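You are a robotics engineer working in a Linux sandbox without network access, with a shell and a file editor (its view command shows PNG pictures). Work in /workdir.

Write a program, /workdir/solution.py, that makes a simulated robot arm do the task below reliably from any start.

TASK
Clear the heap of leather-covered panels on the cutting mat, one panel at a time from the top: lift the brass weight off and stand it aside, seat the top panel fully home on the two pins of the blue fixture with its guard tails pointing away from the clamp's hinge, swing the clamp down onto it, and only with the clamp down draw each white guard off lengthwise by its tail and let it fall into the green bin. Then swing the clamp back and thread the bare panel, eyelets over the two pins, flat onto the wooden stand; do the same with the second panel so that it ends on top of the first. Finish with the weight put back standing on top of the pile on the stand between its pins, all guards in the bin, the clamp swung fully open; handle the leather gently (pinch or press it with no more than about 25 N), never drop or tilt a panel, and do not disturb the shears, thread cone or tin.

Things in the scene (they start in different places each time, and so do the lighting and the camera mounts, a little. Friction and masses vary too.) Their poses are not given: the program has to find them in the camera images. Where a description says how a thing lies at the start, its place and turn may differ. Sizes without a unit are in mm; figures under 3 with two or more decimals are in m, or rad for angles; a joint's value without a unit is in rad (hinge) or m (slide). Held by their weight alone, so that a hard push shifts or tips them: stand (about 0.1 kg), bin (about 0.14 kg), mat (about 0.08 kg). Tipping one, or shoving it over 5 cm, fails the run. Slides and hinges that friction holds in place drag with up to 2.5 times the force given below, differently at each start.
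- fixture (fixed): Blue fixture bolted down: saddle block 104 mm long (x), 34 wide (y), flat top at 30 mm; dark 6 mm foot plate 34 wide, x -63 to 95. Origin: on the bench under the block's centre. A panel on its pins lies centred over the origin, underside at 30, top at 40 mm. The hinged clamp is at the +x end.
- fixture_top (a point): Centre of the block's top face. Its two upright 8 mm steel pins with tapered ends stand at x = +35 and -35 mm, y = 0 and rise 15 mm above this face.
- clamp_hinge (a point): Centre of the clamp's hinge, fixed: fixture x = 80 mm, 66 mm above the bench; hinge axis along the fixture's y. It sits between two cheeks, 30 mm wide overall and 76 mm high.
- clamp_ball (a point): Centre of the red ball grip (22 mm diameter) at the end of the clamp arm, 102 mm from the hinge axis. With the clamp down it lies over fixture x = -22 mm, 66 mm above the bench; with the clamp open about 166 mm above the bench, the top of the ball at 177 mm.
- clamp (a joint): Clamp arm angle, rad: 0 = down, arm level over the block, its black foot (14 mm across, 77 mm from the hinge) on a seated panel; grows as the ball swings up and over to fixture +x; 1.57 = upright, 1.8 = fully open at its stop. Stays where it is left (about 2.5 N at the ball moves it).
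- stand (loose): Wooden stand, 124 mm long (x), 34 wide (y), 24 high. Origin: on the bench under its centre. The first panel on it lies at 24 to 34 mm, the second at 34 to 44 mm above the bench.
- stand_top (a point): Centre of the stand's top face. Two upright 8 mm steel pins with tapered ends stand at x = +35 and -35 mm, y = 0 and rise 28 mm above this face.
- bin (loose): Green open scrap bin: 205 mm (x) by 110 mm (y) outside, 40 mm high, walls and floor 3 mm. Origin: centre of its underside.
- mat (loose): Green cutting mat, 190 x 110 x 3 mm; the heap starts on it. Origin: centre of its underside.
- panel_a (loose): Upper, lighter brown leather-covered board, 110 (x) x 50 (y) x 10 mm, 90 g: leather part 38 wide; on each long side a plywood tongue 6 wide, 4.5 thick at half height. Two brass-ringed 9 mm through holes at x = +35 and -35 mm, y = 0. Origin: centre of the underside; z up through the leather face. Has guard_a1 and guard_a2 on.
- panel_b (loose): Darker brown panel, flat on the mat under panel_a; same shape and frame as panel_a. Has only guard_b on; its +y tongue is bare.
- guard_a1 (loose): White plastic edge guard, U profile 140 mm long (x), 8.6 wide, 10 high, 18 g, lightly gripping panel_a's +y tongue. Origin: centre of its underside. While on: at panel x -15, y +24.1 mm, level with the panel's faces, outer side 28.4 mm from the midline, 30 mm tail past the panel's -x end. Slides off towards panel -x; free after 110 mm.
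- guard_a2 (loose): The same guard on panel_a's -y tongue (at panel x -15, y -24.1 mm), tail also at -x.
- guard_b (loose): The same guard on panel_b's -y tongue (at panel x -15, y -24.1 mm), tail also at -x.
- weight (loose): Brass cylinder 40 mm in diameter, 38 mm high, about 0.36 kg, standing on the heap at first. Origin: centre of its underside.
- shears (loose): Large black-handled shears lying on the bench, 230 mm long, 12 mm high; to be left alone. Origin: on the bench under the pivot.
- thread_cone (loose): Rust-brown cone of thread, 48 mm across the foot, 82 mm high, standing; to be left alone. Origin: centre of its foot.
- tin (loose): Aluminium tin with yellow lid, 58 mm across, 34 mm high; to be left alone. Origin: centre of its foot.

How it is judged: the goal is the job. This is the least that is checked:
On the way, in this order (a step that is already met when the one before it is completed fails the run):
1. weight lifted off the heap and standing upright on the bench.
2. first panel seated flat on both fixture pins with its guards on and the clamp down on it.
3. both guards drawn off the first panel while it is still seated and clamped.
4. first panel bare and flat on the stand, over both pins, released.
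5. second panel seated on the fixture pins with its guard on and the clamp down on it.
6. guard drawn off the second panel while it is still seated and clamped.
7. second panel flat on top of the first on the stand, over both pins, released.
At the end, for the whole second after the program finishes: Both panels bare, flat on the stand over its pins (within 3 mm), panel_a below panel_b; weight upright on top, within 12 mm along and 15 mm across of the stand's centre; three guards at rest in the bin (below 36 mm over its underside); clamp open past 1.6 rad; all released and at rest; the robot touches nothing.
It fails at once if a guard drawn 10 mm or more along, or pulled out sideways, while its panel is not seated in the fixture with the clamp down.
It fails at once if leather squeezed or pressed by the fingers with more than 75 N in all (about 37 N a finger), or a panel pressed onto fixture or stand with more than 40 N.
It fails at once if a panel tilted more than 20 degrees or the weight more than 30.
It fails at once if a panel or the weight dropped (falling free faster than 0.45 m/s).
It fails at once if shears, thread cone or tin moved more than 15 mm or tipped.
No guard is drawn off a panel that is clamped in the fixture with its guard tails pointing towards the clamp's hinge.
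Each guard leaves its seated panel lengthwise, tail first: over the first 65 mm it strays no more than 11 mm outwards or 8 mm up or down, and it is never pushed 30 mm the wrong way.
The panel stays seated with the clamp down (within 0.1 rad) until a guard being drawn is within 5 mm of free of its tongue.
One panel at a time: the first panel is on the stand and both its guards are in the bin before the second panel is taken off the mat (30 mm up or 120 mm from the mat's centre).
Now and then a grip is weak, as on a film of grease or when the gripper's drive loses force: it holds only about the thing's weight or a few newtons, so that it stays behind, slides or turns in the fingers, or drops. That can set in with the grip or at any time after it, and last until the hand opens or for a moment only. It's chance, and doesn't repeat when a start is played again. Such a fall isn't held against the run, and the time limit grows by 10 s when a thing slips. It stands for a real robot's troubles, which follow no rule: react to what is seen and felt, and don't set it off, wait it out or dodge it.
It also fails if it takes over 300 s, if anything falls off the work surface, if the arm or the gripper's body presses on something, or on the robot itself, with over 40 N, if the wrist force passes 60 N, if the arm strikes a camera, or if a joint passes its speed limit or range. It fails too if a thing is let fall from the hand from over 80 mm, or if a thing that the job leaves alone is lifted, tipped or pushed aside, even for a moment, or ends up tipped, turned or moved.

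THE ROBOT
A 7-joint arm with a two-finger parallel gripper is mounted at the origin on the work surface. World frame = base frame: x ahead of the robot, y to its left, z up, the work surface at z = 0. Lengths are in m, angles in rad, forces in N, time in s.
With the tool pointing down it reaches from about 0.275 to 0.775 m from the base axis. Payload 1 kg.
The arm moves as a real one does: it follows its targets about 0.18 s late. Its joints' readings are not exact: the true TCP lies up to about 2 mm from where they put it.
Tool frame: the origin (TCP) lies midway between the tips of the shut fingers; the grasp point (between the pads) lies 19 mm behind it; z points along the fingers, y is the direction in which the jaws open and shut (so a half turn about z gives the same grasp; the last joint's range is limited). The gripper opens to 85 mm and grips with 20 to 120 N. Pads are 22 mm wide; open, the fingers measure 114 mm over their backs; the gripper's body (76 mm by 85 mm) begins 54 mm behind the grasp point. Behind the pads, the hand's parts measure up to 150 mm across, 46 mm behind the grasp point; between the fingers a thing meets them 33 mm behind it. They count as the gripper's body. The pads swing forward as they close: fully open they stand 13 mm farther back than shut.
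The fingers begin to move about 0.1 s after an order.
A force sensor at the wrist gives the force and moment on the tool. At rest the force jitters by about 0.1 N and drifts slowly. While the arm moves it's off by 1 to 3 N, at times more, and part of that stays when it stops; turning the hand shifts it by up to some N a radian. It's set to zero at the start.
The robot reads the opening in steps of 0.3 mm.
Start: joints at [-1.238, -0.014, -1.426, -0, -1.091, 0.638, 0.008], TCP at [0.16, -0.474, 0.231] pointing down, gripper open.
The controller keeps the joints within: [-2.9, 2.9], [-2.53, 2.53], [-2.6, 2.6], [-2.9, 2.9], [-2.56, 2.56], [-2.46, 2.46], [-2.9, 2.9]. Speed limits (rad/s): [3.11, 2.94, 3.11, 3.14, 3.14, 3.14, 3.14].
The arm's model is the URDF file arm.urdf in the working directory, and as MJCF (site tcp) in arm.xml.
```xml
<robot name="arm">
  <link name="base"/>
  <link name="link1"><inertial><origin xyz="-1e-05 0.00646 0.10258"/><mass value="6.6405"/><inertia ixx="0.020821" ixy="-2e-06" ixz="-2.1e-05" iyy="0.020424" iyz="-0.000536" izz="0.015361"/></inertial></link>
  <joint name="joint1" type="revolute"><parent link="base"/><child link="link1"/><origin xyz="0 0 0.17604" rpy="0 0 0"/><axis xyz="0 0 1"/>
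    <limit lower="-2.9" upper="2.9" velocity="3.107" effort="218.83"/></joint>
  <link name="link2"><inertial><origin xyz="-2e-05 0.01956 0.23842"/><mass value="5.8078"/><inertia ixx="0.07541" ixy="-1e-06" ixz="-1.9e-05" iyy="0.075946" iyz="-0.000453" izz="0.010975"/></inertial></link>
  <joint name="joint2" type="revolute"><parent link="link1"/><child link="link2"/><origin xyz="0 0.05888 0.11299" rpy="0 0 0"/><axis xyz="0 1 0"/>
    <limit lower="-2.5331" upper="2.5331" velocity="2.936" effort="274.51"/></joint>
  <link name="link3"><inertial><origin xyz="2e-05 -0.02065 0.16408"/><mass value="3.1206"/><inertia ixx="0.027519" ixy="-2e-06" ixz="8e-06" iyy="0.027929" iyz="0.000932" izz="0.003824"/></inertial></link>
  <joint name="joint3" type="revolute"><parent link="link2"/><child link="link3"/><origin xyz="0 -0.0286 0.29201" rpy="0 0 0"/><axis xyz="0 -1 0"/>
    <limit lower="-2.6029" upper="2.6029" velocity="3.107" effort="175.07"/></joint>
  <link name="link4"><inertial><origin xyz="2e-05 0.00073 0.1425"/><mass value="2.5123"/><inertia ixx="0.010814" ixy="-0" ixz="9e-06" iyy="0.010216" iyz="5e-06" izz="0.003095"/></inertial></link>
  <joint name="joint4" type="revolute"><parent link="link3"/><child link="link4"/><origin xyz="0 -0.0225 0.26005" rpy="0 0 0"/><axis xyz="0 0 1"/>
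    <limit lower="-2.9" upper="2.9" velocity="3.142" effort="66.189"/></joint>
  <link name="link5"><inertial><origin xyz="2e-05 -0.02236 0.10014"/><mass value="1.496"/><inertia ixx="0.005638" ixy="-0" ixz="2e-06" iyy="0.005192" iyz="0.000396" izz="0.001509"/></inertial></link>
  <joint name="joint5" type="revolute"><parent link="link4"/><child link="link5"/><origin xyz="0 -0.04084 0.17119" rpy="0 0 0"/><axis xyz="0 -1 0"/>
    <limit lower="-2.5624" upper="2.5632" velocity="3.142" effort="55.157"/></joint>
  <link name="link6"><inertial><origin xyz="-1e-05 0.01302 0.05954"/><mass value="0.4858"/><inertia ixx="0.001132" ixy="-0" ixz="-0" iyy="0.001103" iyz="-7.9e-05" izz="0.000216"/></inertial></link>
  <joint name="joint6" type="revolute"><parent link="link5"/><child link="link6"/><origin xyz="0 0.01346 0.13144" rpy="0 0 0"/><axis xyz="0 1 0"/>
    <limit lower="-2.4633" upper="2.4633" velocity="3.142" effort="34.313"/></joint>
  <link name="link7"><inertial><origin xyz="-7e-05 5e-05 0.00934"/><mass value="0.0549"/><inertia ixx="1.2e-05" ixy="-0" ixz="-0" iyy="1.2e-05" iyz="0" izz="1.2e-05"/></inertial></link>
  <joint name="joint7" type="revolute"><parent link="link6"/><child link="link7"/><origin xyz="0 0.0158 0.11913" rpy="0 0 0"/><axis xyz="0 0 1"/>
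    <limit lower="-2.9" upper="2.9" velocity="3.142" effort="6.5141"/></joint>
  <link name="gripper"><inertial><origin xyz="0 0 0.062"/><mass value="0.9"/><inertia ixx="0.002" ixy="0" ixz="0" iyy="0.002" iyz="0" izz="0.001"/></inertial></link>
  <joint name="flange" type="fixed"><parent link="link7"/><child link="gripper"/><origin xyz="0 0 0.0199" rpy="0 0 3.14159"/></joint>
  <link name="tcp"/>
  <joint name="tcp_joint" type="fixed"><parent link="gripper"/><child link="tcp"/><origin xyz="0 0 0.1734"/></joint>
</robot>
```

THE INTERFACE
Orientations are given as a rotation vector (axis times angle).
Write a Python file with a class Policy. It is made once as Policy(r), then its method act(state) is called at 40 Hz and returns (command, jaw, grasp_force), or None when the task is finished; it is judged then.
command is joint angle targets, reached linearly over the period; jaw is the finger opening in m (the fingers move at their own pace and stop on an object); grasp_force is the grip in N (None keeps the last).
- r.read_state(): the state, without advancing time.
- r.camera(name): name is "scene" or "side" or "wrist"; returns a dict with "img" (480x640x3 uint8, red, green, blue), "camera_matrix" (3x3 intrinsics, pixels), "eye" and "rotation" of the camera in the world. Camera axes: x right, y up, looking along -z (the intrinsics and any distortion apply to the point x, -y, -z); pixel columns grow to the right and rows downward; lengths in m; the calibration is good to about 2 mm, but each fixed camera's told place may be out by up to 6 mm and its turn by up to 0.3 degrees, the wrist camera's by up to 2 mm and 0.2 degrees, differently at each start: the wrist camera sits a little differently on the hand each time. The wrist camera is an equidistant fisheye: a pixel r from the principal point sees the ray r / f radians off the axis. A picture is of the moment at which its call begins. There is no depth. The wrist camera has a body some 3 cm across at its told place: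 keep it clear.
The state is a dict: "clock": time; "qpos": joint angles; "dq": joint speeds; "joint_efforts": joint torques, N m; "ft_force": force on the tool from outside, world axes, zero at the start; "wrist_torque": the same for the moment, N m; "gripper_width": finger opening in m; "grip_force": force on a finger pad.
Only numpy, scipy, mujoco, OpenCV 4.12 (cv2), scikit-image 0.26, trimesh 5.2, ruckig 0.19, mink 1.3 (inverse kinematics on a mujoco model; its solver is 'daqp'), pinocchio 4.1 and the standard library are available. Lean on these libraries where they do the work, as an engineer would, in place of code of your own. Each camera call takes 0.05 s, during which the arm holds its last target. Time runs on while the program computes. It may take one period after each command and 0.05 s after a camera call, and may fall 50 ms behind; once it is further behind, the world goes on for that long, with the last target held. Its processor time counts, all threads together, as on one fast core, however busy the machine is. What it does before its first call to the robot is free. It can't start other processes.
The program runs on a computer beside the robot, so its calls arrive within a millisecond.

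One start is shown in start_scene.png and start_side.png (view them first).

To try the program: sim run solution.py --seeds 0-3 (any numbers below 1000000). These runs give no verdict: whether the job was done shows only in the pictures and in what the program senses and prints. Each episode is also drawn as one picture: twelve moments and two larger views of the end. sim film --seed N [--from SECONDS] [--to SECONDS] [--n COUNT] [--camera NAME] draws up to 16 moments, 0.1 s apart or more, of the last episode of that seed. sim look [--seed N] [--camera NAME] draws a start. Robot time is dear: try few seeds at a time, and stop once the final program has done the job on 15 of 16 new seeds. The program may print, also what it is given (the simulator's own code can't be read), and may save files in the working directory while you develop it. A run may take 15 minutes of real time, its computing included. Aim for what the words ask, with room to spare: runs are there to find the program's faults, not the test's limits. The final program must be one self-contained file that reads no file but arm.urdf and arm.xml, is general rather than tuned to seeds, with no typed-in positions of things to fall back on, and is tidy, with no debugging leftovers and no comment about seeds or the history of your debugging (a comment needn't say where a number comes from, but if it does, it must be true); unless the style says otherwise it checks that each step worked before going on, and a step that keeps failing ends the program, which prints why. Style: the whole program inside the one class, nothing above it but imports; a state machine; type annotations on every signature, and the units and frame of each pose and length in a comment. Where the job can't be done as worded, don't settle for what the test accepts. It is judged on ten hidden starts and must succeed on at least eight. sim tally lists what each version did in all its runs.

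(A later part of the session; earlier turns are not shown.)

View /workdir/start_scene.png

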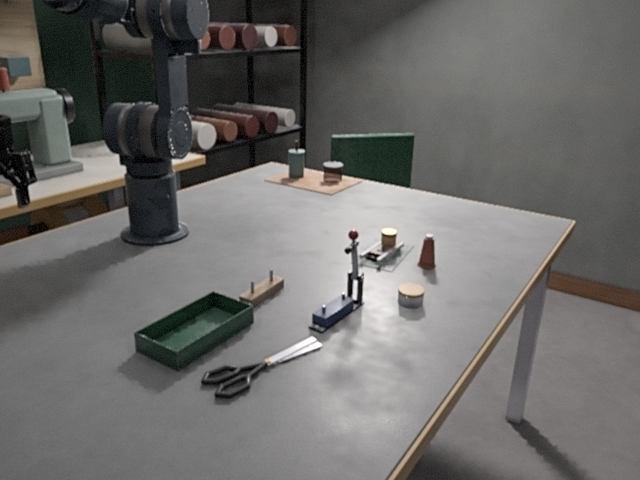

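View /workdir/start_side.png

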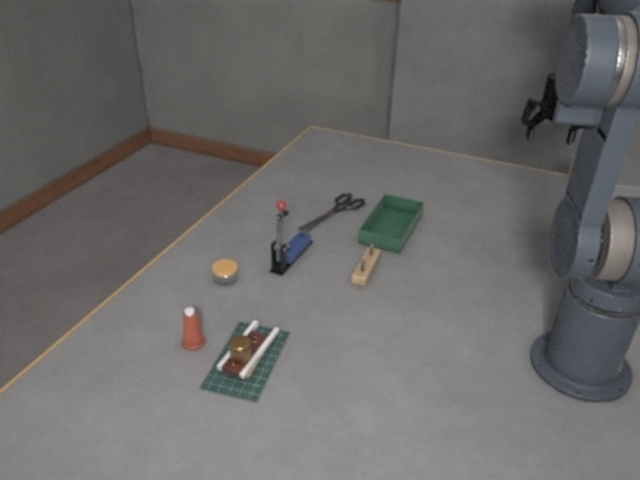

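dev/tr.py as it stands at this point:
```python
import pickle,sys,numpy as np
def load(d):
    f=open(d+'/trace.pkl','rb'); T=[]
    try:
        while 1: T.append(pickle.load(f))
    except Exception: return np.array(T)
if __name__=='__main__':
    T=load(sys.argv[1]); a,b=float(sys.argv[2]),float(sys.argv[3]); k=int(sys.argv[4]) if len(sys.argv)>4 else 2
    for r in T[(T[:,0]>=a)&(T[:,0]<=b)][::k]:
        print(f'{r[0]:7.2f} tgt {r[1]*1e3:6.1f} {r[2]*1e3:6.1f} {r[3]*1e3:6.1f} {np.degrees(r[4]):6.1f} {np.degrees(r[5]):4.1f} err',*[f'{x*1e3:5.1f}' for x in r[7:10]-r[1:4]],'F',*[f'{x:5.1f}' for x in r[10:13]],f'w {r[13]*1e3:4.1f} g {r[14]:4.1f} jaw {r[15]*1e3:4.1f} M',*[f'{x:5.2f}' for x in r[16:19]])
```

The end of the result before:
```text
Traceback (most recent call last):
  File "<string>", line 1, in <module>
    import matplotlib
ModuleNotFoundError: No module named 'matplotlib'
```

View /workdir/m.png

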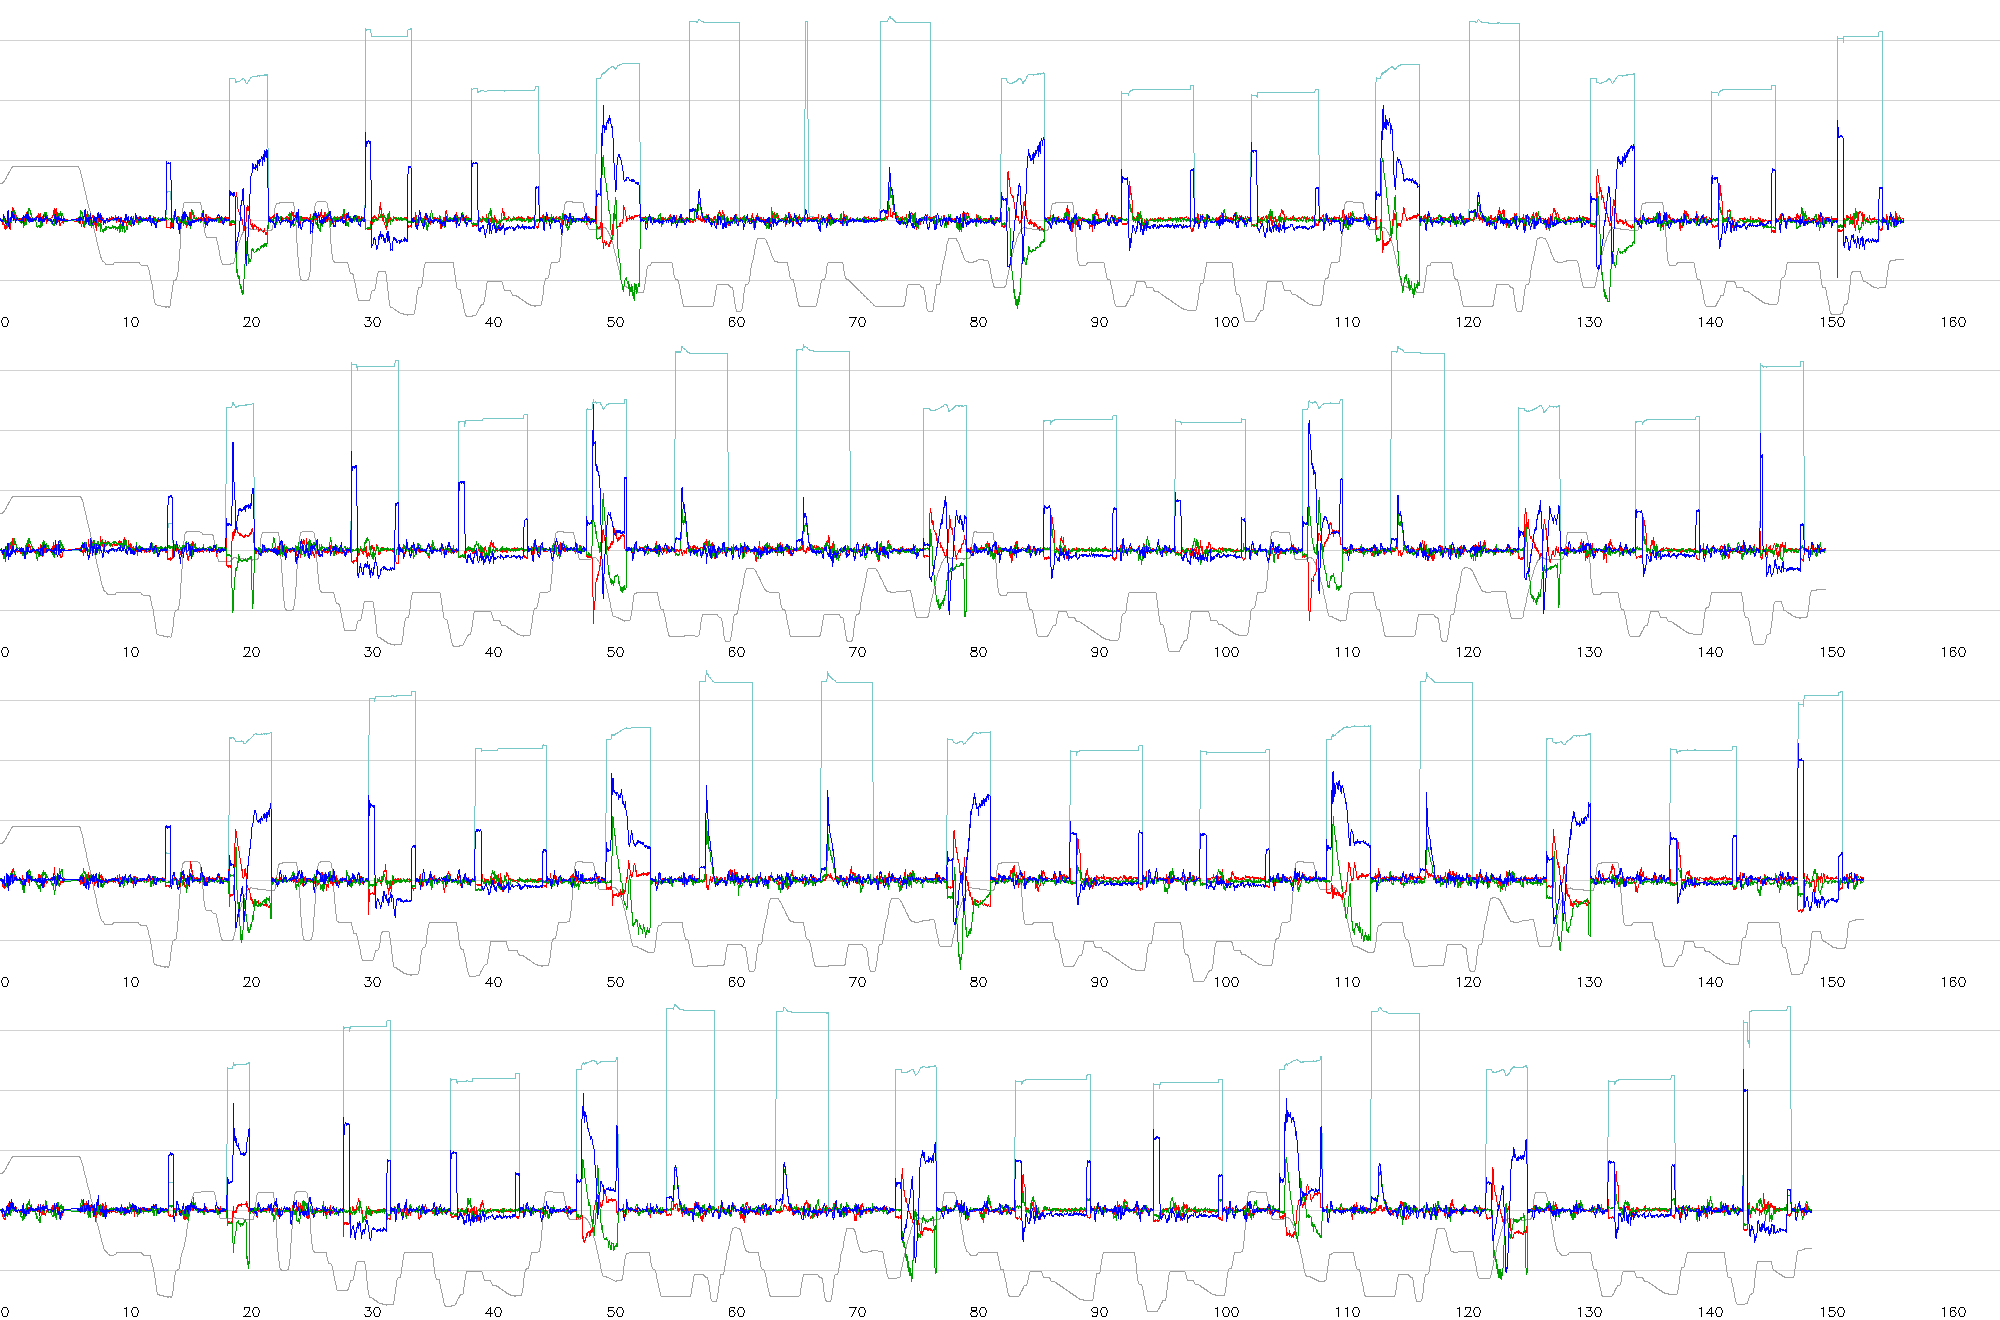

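```bash
cd /workdir; python dev/tr.py data/r222131662_15622 65.8 66.9 1; echo; python dev/tr.py data/r222800264_26037 66.3 66.9 1; echo; python dev/tr.py data/r222800391_26042 57.6 59.6 3
```

```text
  65.81 tgt  659.9  -72.5   26.3   82.6  0.0 err  -0.2  -0.3  -0.2 F  -0.4   0.3   0.2 w 21.7 g  0.0 jaw  0.0 M -0.01 -0.02  0.01
  65.83 tgt  659.9  -72.5   26.3   82.6  0.0 err  -0.2  -0.3  -0.2 F  -0.2   0.5   0.1 w 19.1 g  0.0 jaw  0.0 M -0.02 -0.02  0.01
  65.86 tgt  659.9  -72.5   26.3   82.6  0.0 err  -0.2  -0.3  -0.2 F  -0.4   0.2   0.3 w 15.8 g  0.0 jaw  0.0 M -0.01 -0.02  0.01
  65.88 tgt  659.9  -72.5   26.3   82.6  0.0 err  -0.2  -0.3  -0.2 F  -0.2   0.1   0.1 w 12.2 g  0.0 jaw  0.0 M -0.02 -0.03  0.00
  65.91 tgt  659.9  -72.5   26.3   82.6  0.0 err  -0.2  -0.3  -0.2 F  -0.3   0.1   0.8 w  8.2 g  3.9 jaw  0.0 M -0.01  0.02  0.04
  65.93 tgt  659.9  -72.5   26.3   82.6  0.0 err  -0.1  -0.3  -0.2 F  -0.2   0.2   2.1 w  7.6 g 33.0 jaw  0.0 M  0.01 -0.01  0.01
  65.96 tgt  659.9  -72.5   26.3   82.6  0.0 err  -0.1  -0.3  -0.2 F  -0.1   0.2   2.1 w  7.6 g 33.1 jaw  0.0 M  0.02 -0.08  0.00
  65.98 tgt  659.9  -72.5   26.3   82.6  0.0 err  -0.1  -0.3  -0.2 F  -0.3   0.3   1.9 w  7.6 g 33.0 jaw  0.0 M  0.01 -0.03  0.00
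  66.01 tgt  659.9  -72.5   26.3   82.6  0.0 err  -0.1  -0.3  -0.2 F   0.0   0.0   1.8 w  7.6 g 33.1 jaw  0.0 M  0.01 -0.07  0.00
  66.03 tgt  659.9  -72.5   26.3   82.6  0.0 err  -0.1  -0.3  -0.2 F  -0.2   0.3   1.9 w  7.6 g 33.1 jaw  0.0 M  0.01 -0.04  0.00
  66.06 tgt  659.9  -72.5   26.3   82.6  0.0 err  -0.1  -0.3  -0.2 F  -0.1   0.2   1.9 w  7.6 g 33.1 jaw  0.0 M  0.01 -0.07  0.00
  66.08 tgt  659.9  -72.5   26.3   82.6  0.0 err  -0.1  -0.3  -0.2 F  -0.1   0.4   2.1 w  7.6 g 33.1 jaw  0.0 M  0.02 -0.06  0.00
  66.11 tgt  659.9  -72.5   26.3   82.6  0.0 err  -0.1  -0.3  -0.2 F  -0.2  -0.0   0.9 w  7.6 g 32.9 jaw  0.0 M -0.04 -0.05 -0.00
  66.13 tgt  659.9  -72.5   26.3   82.6  0.0 err  -0.1  -0.3  -0.2 F   0.0   0.3   0.9 w  7.6 g 33.0 jaw  0.0 M -0.04 -0.07 -0.00
  66.16 tgt  659.9  -72.5   26.3   82.6  0.0 err  -0.1  -0.3  -0.2 F  -0.2   0.0   0.9 w  7.6 g 33.0 jaw  0.0 M -0.06 -0.04 -0.00
  66.18 tgt  659.9  -72.5   26.3   82.6  0.0 err  -0.2  -0.3  -0.2 F  -0.4   0.2   0.1 w  8.2 g 13.6 jaw  0.0 M -0.03 -0.01  0.01
  66.21 tgt  659.9  -72.5   26.3   82.6  0.0 err  -0.2  -0.3  -0.2 F  -0.3   0.3   0.2 w  8.6 g  7.2 jaw  0.0 M -0.02 -0.02 -0.00
  66.23 tgt  659.9  -72.7   26.3   82.6  0.0 err  -0.1  -0.1  -0.2 F  -0.3   0.1   0.3 w  8.6 g  3.3 jaw  0.0 M -0.02 -0.02  0.00
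  66.26 tgt  659.8  -73.1   26.3   82.6  0.0 err  -0.1   0.3  -0.2 F  -0.4   0.3   0.1 w  8.6 g  1.3 jaw  0.0 M -0.01 -0.02  0.01
  66.28 tgt  659.7  -74.0   26.3   82.6  0.0 err   0.0   1.2  -0.2 F  -0.4   0.5   0.0 w  8.6 g  0.8 jaw  0.0 M -0.02 -0.01  0.01
  66.31 tgt  659.5  -75.4   26.3   82.6  0.0 err   0.2   2.6  -0.2 F  -0.3   0.4   0.1 w  8.6 g  0.8 jaw  0.0 M -0.01 -0.02  0.00
  66.33 tgt  659.3  -77.2   26.3   82.6  0.0 err   0.5   4.5  -0.2 F  -0.2   0.5   0.3 w  8.6 g  0.7 jaw  0.0 M -0.01 -0.04 -0.00
  66.36 tgt  659.0  -79.5   26.3   82.6  0.0 err   0.8   6.6  -0.2 F  -0.2   0.8   0.2 w  8.6 g  0.7 jaw  0.0 M  0.04 -0.03  0.00
  66.38 tgt  658.7  -81.9   26.3   82.6  0.0 err   1.0   8.7  -0.2 F  -0.2   0.7   0.3 w  8.6 g  0.6 jaw  0.0 M  0.04 -0.04  0.00
  66.41 tgt  658.4  -84.4   26.3   82.6  0.0 err   1.3  10.4  -0.2 F  -0.5   0.8   0.3 w  8.6 g  0.6 jaw  0.0 M  0.04 -0.03  0.01
  66.43 tgt  658.1  -86.8   26.3   82.6  0.0 err   1.5  11.7  -0.2 F  -0.6   0.9  -0.4 w  8.6 g  0.6 jaw  0.0 M  0.05 -0.03 -0.01
  66.46 tgt  657.7  -89.3   26.3   82.6  0.0 err   1.6  12.5  -0.2 F  -0.7   1.0  -0.1 w  8.6 g  0.6 jaw  0.0 M  0.05 -0.03  0.00
  66.48 tgt  657.4  -91.8   26.3   82.6  0.0 err   1.7  13.0  -0.2 F  -0.5   0.5  -0.2 w  8.6 g  0.6 jaw  0.0 M  0.03 -0.02  0.00
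  66.51 tgt  657.1  -94.3   26.3   82.6  0.0 err   1.7  13.2  -0.2 F  -0.7   0.4  -0.4 w  8.6 g  0.6 jaw  0.0 M  0.02 -0.02  0.01
  66.53 tgt  656.8  -96.7   26.3   82.6  0.0 err   1.7  13.2  -0.2 F  -0.6   0.3  -0.0 w  8.6 g  0.5 jaw  0.0 M  0.01 -0.02  0.01
  66.56 tgt  656.4  -99.2   26.3   82.6  0.0 err   1.7  13.1  -0.2 F  -0.3   0.6   0.3 w  8.6 g  0.5 jaw  0.0 M -0.00 -0.02  0.01
  66.58 tgt  656.1 -101.7   26.3   82.6  0.0 err   1.7  12.9  -0.2 F  -0.6   0.3   0.2 w  8.6 g  0.4 jaw  0.0 M -0.01 -0.01  0.01
  66.61 tgt  655.8 -104.2   26.3   82.6  0.0 err   1.6  12.7  -0.2 F  -0.2   0.2  -0.2 w  8.6 g  0.3 jaw  0.0 M -0.01 -0.02  0.00
  66.63 tgt  655.5 -106.7   26.3   82.6  0.0 err   1.6  12.4  -0.2 F  -0.6   0.1  -0.8 w  8.6 g  0.3 jaw  0.0 M -0.02 -0.02  0.01
  66.66 tgt  655.1 -109.1   26.3   82.6  0.0 err   1.5  12.3  -0.2 F  -0.8  -0.5  -0.2 w  8.6 g  0.3 jaw  0.0 M -0.01 -0.03  0.01
  66.68 tgt  654.8 -111.6   26.3   82.6  0.0 err   1.5  12.1  -0.2 F  -0.4   0.3   0.2 w  7.2 g  0.0 jaw  0.0 M -0.02 -0.01  0.01
  66.71 tgt  654.8 -111.6   26.3   82.6  0.0 err   1.1   9.6  -0.2 F  -0.4  -0.0  -0.4 w  3.6 g  0.0 jaw  8.2 M -0.02 -0.02  0.00
  66.73 tgt  654.8 -111.6   26.3   82.6  0.0 err   0.7   7.0  -0.2 F  -0.1   0.3   0.1 w  0.7 g  0.0 jaw  8.2 M -0.02 -0.03  0.00
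  66.76 tgt  654.8 -111.6   26.3   82.6  0.0 err   0.3   4.5  -0.2 F  -0.3  -0.0   0.4 w  0.0 g  0.0 jaw  8.2 M -0.03 -0.01  0.01
  66.78 tgt  654.8 -111.6   26.3   82.6  0.0 err  -0.1   2.3  -0.2 F  -1.2  -0.6   0.2 w  0.0 g  0.0 jaw  8.2 M -0.07  0.00  0.00
  66.81 tgt  654.8 -111.6   26.3   82.6  0.0 err  -0.3   0.7  -0.2 F  -1.0  -0.6   0.4 w  0.0 g  0.0 jaw  8.2 M -0.09 -0.00  0.00
  66.83 tgt  654.8 -111.6   26.3   82.6  0.0 err  -0.4  -0.3  -0.2 F  -0.8  -0.2   0.1 w  2.3 g  0.0 jaw  8.2 M -0.08 -0.02  0.00
  66.86 tgt  654.8 -111.6   26.3   82.6  0.0 err  -0.4  -0.8  -0.2 F  -1.0  -0.3   0.1 w  5.9 g  0.0 jaw  8.2 M -0.05 -0.02 -0.00
  66.88 tgt  654.8 -111.6   26.3   82.6  0.0 err  -0.5  -1.0  -0.2 F  -0.7  -0.2   0.3 w  7.9 g  0.0 jaw  8.2 M -0.04 -0.02  0.00

  66.30 tgt  631.1   -7.9   26.3   90.6  0.0 err  -0.2  -0.0  -0.2 F   0.2   0.3   0.0 w 21.7 g  0.0 jaw  0.0 M  0.00 -0.00  0.00
  66.33 tgt  631.1   -7.9   26.3   90.6  0.0 err  -0.2  -0.0  -0.2 F   0.1   0.1   0.0 w 19.1 g  0.0 jaw  0.0 M  0.00 -0.01 -0.00
  66.35 tgt  631.1   -7.9   26.3   90.6  0.0 err  -0.1  -0.0  -0.2 F   0.0  -0.2  -0.2 w 15.8 g  0.0 jaw  0.0 M  0.00 -0.01 -0.01
  66.38 tgt  631.1   -7.9   26.3   90.6  0.0 err  -0.1  -0.0  -0.2 F   0.1   0.2  -0.1 w 12.2 g  0.0 jaw  0.0 M  0.01 -0.01 -0.00
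  66.40 tgt  631.1   -7.9   26.3   90.6  0.0 err  -0.1  -0.0  -0.2 F   0.5   0.1   0.1 w  8.2 g  3.9 jaw  0.0 M -0.02 -0.02  0.01
  66.42 tgt  631.1   -7.9   26.3   90.6  0.0 err  -0.0  -0.0  -0.1 F  -0.1   0.3   1.7 w  7.6 g 33.0 jaw  0.0 M  0.02  0.06  0.01
  66.45 tgt  631.1   -7.9   26.3   90.6  0.0 err  -0.1  -0.0  -0.2 F   0.4   0.2   1.5 w  7.6 g 33.1 jaw  0.0 M  0.04 -0.00 -0.01
  66.47 tgt  631.1   -7.9   26.3   90.6  0.0 err  -0.0  -0.0  -0.2 F  -0.2   0.2   1.7 w  7.6 g 33.0 jaw  0.0 M  0.03  0.06  0.00
  66.50 tgt  631.1   -7.9   26.3   90.6  0.0 err  -0.0  -0.0  -0.2 F  -0.0   0.1   1.5 w  7.6 g 33.1 jaw  0.0 M  0.04  0.02 -0.00
  66.53 tgt  631.1   -7.9   26.3   90.6  0.0 err  -0.0  -0.0  -0.2 F   0.1  -0.0   1.5 w  7.6 g 33.0 jaw  0.0 M  0.03  0.04 -0.00
  66.55 tgt  631.1   -7.9   26.3   90.6  0.0 err  -0.0  -0.0  -0.2 F   0.3   0.0   1.3 w  7.6 g 33.1 jaw  0.0 M  0.03  0.03 -0.00
  66.58 tgt  631.1   -7.9   26.3   90.6  0.0 err  -0.0  -0.0  -0.2 F   0.1   0.2   1.4 w  7.6 g 33.0 jaw  0.0 M  0.03  0.04  0.00
  66.60 tgt  631.1   -7.9   26.3   90.6  0.0 err  -0.1  -0.0  -0.2 F  -0.1  -0.2   0.7 w  7.6 g 33.0 jaw  0.0 M -0.04  0.01 -0.00
  66.62 tgt  631.1   -7.9   26.3   90.6  0.0 err  -0.1  -0.0  -0.2 F  -0.2  -0.4   0.8 w  7.6 g 33.0 jaw  0.0 M -0.06  0.03  0.00
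  66.65 tgt  631.1   -7.9   26.3   90.6  0.0 err  -0.1  -0.0  -0.2 F   0.0   0.0   0.0 w  7.9 g 23.6 jaw  0.0 M -0.02  0.02  0.01
  66.67 tgt  631.1   -7.9   26.3   90.6  0.0 err  -0.1  -0.0  -0.2 F   0.5   0.0  -0.2 w  8.2 g 10.1 jaw  0.0 M -0.01 -0.00 -0.00
  66.70 tgt  631.1   -7.9   26.3   90.6  0.0 err  -0.1  -0.0  -0.2 F   0.1   0.0  -0.2 w  8.6 g  3.7 jaw  0.0 M -0.00 -0.00 -0.00
  66.72 tgt  631.1   -7.9   26.3   90.6  0.0 err  -0.1  -0.0  -0.2 F   0.1   0.1  -0.1 w  8.6 g  1.3 jaw  0.0 M -0.00 -0.00  0.00
  66.75 tgt  631.1   -7.9   26.3   90.6  0.0 err  -0.1  -0.0  -0.2 F   0.2   0.1  -0.1 w  8.6 g  0.9 jaw  0.0 M -0.00 -0.00  0.00
  66.78 tgt  631.1   -7.9   26.3   90.6  0.0 err  -0.1  -0.0  -0.2 F   0.4   0.1  -0.3 w  8.6 g  0.7 jaw  0.0 M  0.00  0.00 -0.00
  66.80 tgt  631.1   -7.9   26.3   90.6  0.0 err  -0.1  -0.0  -0.2 F   0.3  -0.0  -0.1 w  8.6 g  0.7 jaw  0.0 M  0.00  0.00  0.00
  66.83 tgt  631.1   -7.9   26.3   90.6  0.0 err  -0.1  -0.0  -0.2 F   0.0  -0.1  -0.1 w  8.6 g  0.6 jaw  0.0 M  0.00 -0.00  0.00
  66.85 tgt  631.1   -7.9   26.3   90.6  0.0 err  -0.1  -0.0  -0.2 F   0.1   0.0  -0.1 w  8.6 g  0.6 jaw  0.0 M -0.00  0.00 -0.00
  66.88 tgt  631.1   -7.9   26.3   90.6  0.0 err  -0.1  -0.0  -0.2 F   0.3   0.0   0.1 w  8.6 g  0.6 jaw  0.0 M  0.00  0.00 -0.00
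  66.90 tgt  631.1   -7.9   26.3   90.6  0.0 err  -0.1  -0.0  -0.2 F  -0.0  -0.1  -0.1 w  8.6 g  0.6 jaw  0.0 M  0.00  0.00  0.00

  57.62 tgt  616.2   23.0   26.3   80.5  0.0 err  -0.2   0.0  -0.2 F   0.1  -0.3   0.3 w 21.7 g  0.0 jaw  0.0 M  0.01 -0.00 -0.01
  57.69 tgt  616.2   23.0   26.3   80.5  0.0 err  -0.1   0.1  -0.2 F   0.1  -0.3   0.3 w 12.2 g  0.0 jaw  0.0 M  0.01 -0.01 -0.01
  57.77 tgt  616.2   23.0   26.3   80.5  0.0 err  -0.1   0.1  -0.2 F  -0.0  -0.3   2.1 w  7.6 g 33.1 jaw  0.0 M  0.05  0.03 -0.00
  57.84 tgt  616.2   23.0   26.3   80.5  0.0 err  -0.1   0.1  -0.2 F  -0.1  -0.2   2.0 w  7.6 g 33.0 jaw  0.0 M  0.04  0.06 -0.00
  57.92 tgt  616.2   23.0   26.3   80.5  0.0 err  -0.1   0.1  -0.2 F  -0.4  -0.3   2.0 w  7.6 g 33.0 jaw  0.0 M  0.05  0.05 -0.00
  57.99 tgt  616.2   23.0   26.3   80.5  0.0 err  -0.1   0.1  -0.2 F  -0.3  -0.4   2.0 w  7.6 g 33.0 jaw  0.0 M  0.05  0.06 -0.00
  58.07 tgt  616.1   22.4   26.3   80.5  0.0 err   0.0   0.7  -0.2 F  -0.2   0.1   2.1 w  7.6 g 33.1 jaw  0.0 M  0.05  0.06  0.00
  58.14 tgt  615.4   18.3   26.3   80.5  0.0 err   0.7   4.7  -0.2 F   0.1   0.9   1.9 w  7.6 g 33.0 jaw  0.0 M  0.21 -0.02 -0.00
  58.22 tgt  614.2   11.2   26.3   80.5  0.0 err   2.1   9.8  -0.5 F   0.7   2.0   3.9 w  7.6 g 33.3 jaw  0.0 M  0.45 -0.05  0.00
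  58.29 tgt  613.0    3.8   26.5   80.5  0.0 err   3.0  12.5  -1.3 F  -0.6   9.9  15.8 w  7.6 g 34.8 jaw  0.0 M  2.03  0.05  0.10
  58.37 tgt  611.7   -3.6   26.7   80.5  0.0 err   3.6  13.4  -1.5 F  -1.0   6.1  10.4 w  7.6 g 34.2 jaw  0.0 M  1.41  0.05  0.11
  58.44 tgt  610.5  -11.0   26.8   80.5  0.0 err   3.8  13.5  -1.8 F  -1.4   7.2  10.1 w  7.6 g 34.2 jaw  0.0 M  1.55  0.18  0.16
  58.52 tgt  609.2  -18.4   26.9   80.5  0.0 err   3.9  13.4  -2.1 F  -0.6   5.2   7.1 w  7.6 g 33.8 jaw  0.0 M  1.14  0.11  0.12
  58.59 tgt  608.0  -25.8   27.0   80.5  0.0 err   3.9  13.2  -2.4 F   0.2   4.3   6.5 w  7.6 g 33.7 jaw  0.0 M  1.04 -0.02  0.11
  58.67 tgt  606.8  -33.2   27.1   80.5  0.0 err   3.7  13.1  -2.5 F  -0.2   2.8   4.7 w  7.6 g 33.5 jaw  0.0 M  0.81 -0.03  0.07
  58.74 tgt  605.5  -40.5   27.1   80.5  0.0 err   3.3  12.9  -2.6 F  -0.2   2.6   3.6 w  7.6 g 33.3 jaw  0.0 M  0.57 -0.08  0.02
  58.82 tgt  604.3  -47.9   27.1   80.5  0.0 err   2.6  12.6  -2.4 F   0.4   1.2   2.4 w  7.6 g 33.1 jaw  0.0 M  0.35 -0.08 -0.01
  58.89 tgt  603.1  -55.3   27.1   80.5  0.0 err   2.2  12.4  -2.0 F   0.2   1.0   1.0 w  7.6 g 33.0 jaw  0.0 M  0.20 -0.04 -0.01
  58.97 tgt  601.8  -62.7   27.1   80.5  0.0 err   1.9  12.3  -1.5 F   0.2  -0.3  -0.1 w  7.6 g 32.9 jaw  0.0 M -0.01  0.01 -0.01
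  59.04 tgt  600.6  -70.1   27.0   80.5  0.0 err   1.8  12.3  -1.1 F   0.3  -0.1  -1.1 w  7.6 g 32.9 jaw  0.0 M -0.02  0.01 -0.01
  59.12 tgt  599.4  -77.5   27.0   80.5  0.0 err   1.9  12.3  -0.7 F   0.5   0.2  -0.6 w  7.6 g 32.9 jaw  0.0 M -0.02  0.00 -0.01
  59.19 tgt  598.1  -84.9   27.0   80.5  0.0 err   2.0  12.3  -0.4 F   0.2  -0.3  -0.7 w  7.6 g 32.9 jaw  0.0 M -0.02  0.00 -0.01
  59.27 tgt  596.9  -92.3   27.0   80.5  0.0 err   2.1  12.4  -0.2 F  -0.2  -0.4  -0.7 w  7.6 g 32.9 jaw  0.0 M -0.02  0.00 -0.01
  59.34 tgt  595.7  -99.7   26.9   80.5  0.0 err   2.1  12.4  -0.1 F   0.3   0.2  -0.5 w  7.6 g 32.9 jaw  0.0 M  0.00  0.01 -0.01
  59.42 tgt  594.5 -106.9   26.9   80.5  0.0 err   2.1  12.1   0.0 F   0.4   0.1  -0.4 w  7.6 g 32.9 jaw  0.0 M -0.01  0.00 -0.01
  59.49 tgt  593.7 -111.3   26.9   80.5  0.0 err   1.7   9.3   0.0 F   0.5   0.2  -0.1 w  7.6 g 32.9 jaw  0.0 M -0.02  0.00 -0.01
  59.57 tgt  593.6 -112.1   26.9   80.5  0.0 err   0.8   4.1   0.1 F  -0.0  -0.4   0.1 w  7.6 g 32.9 jaw  0.0 M -0.04  0.01 -0.01
```

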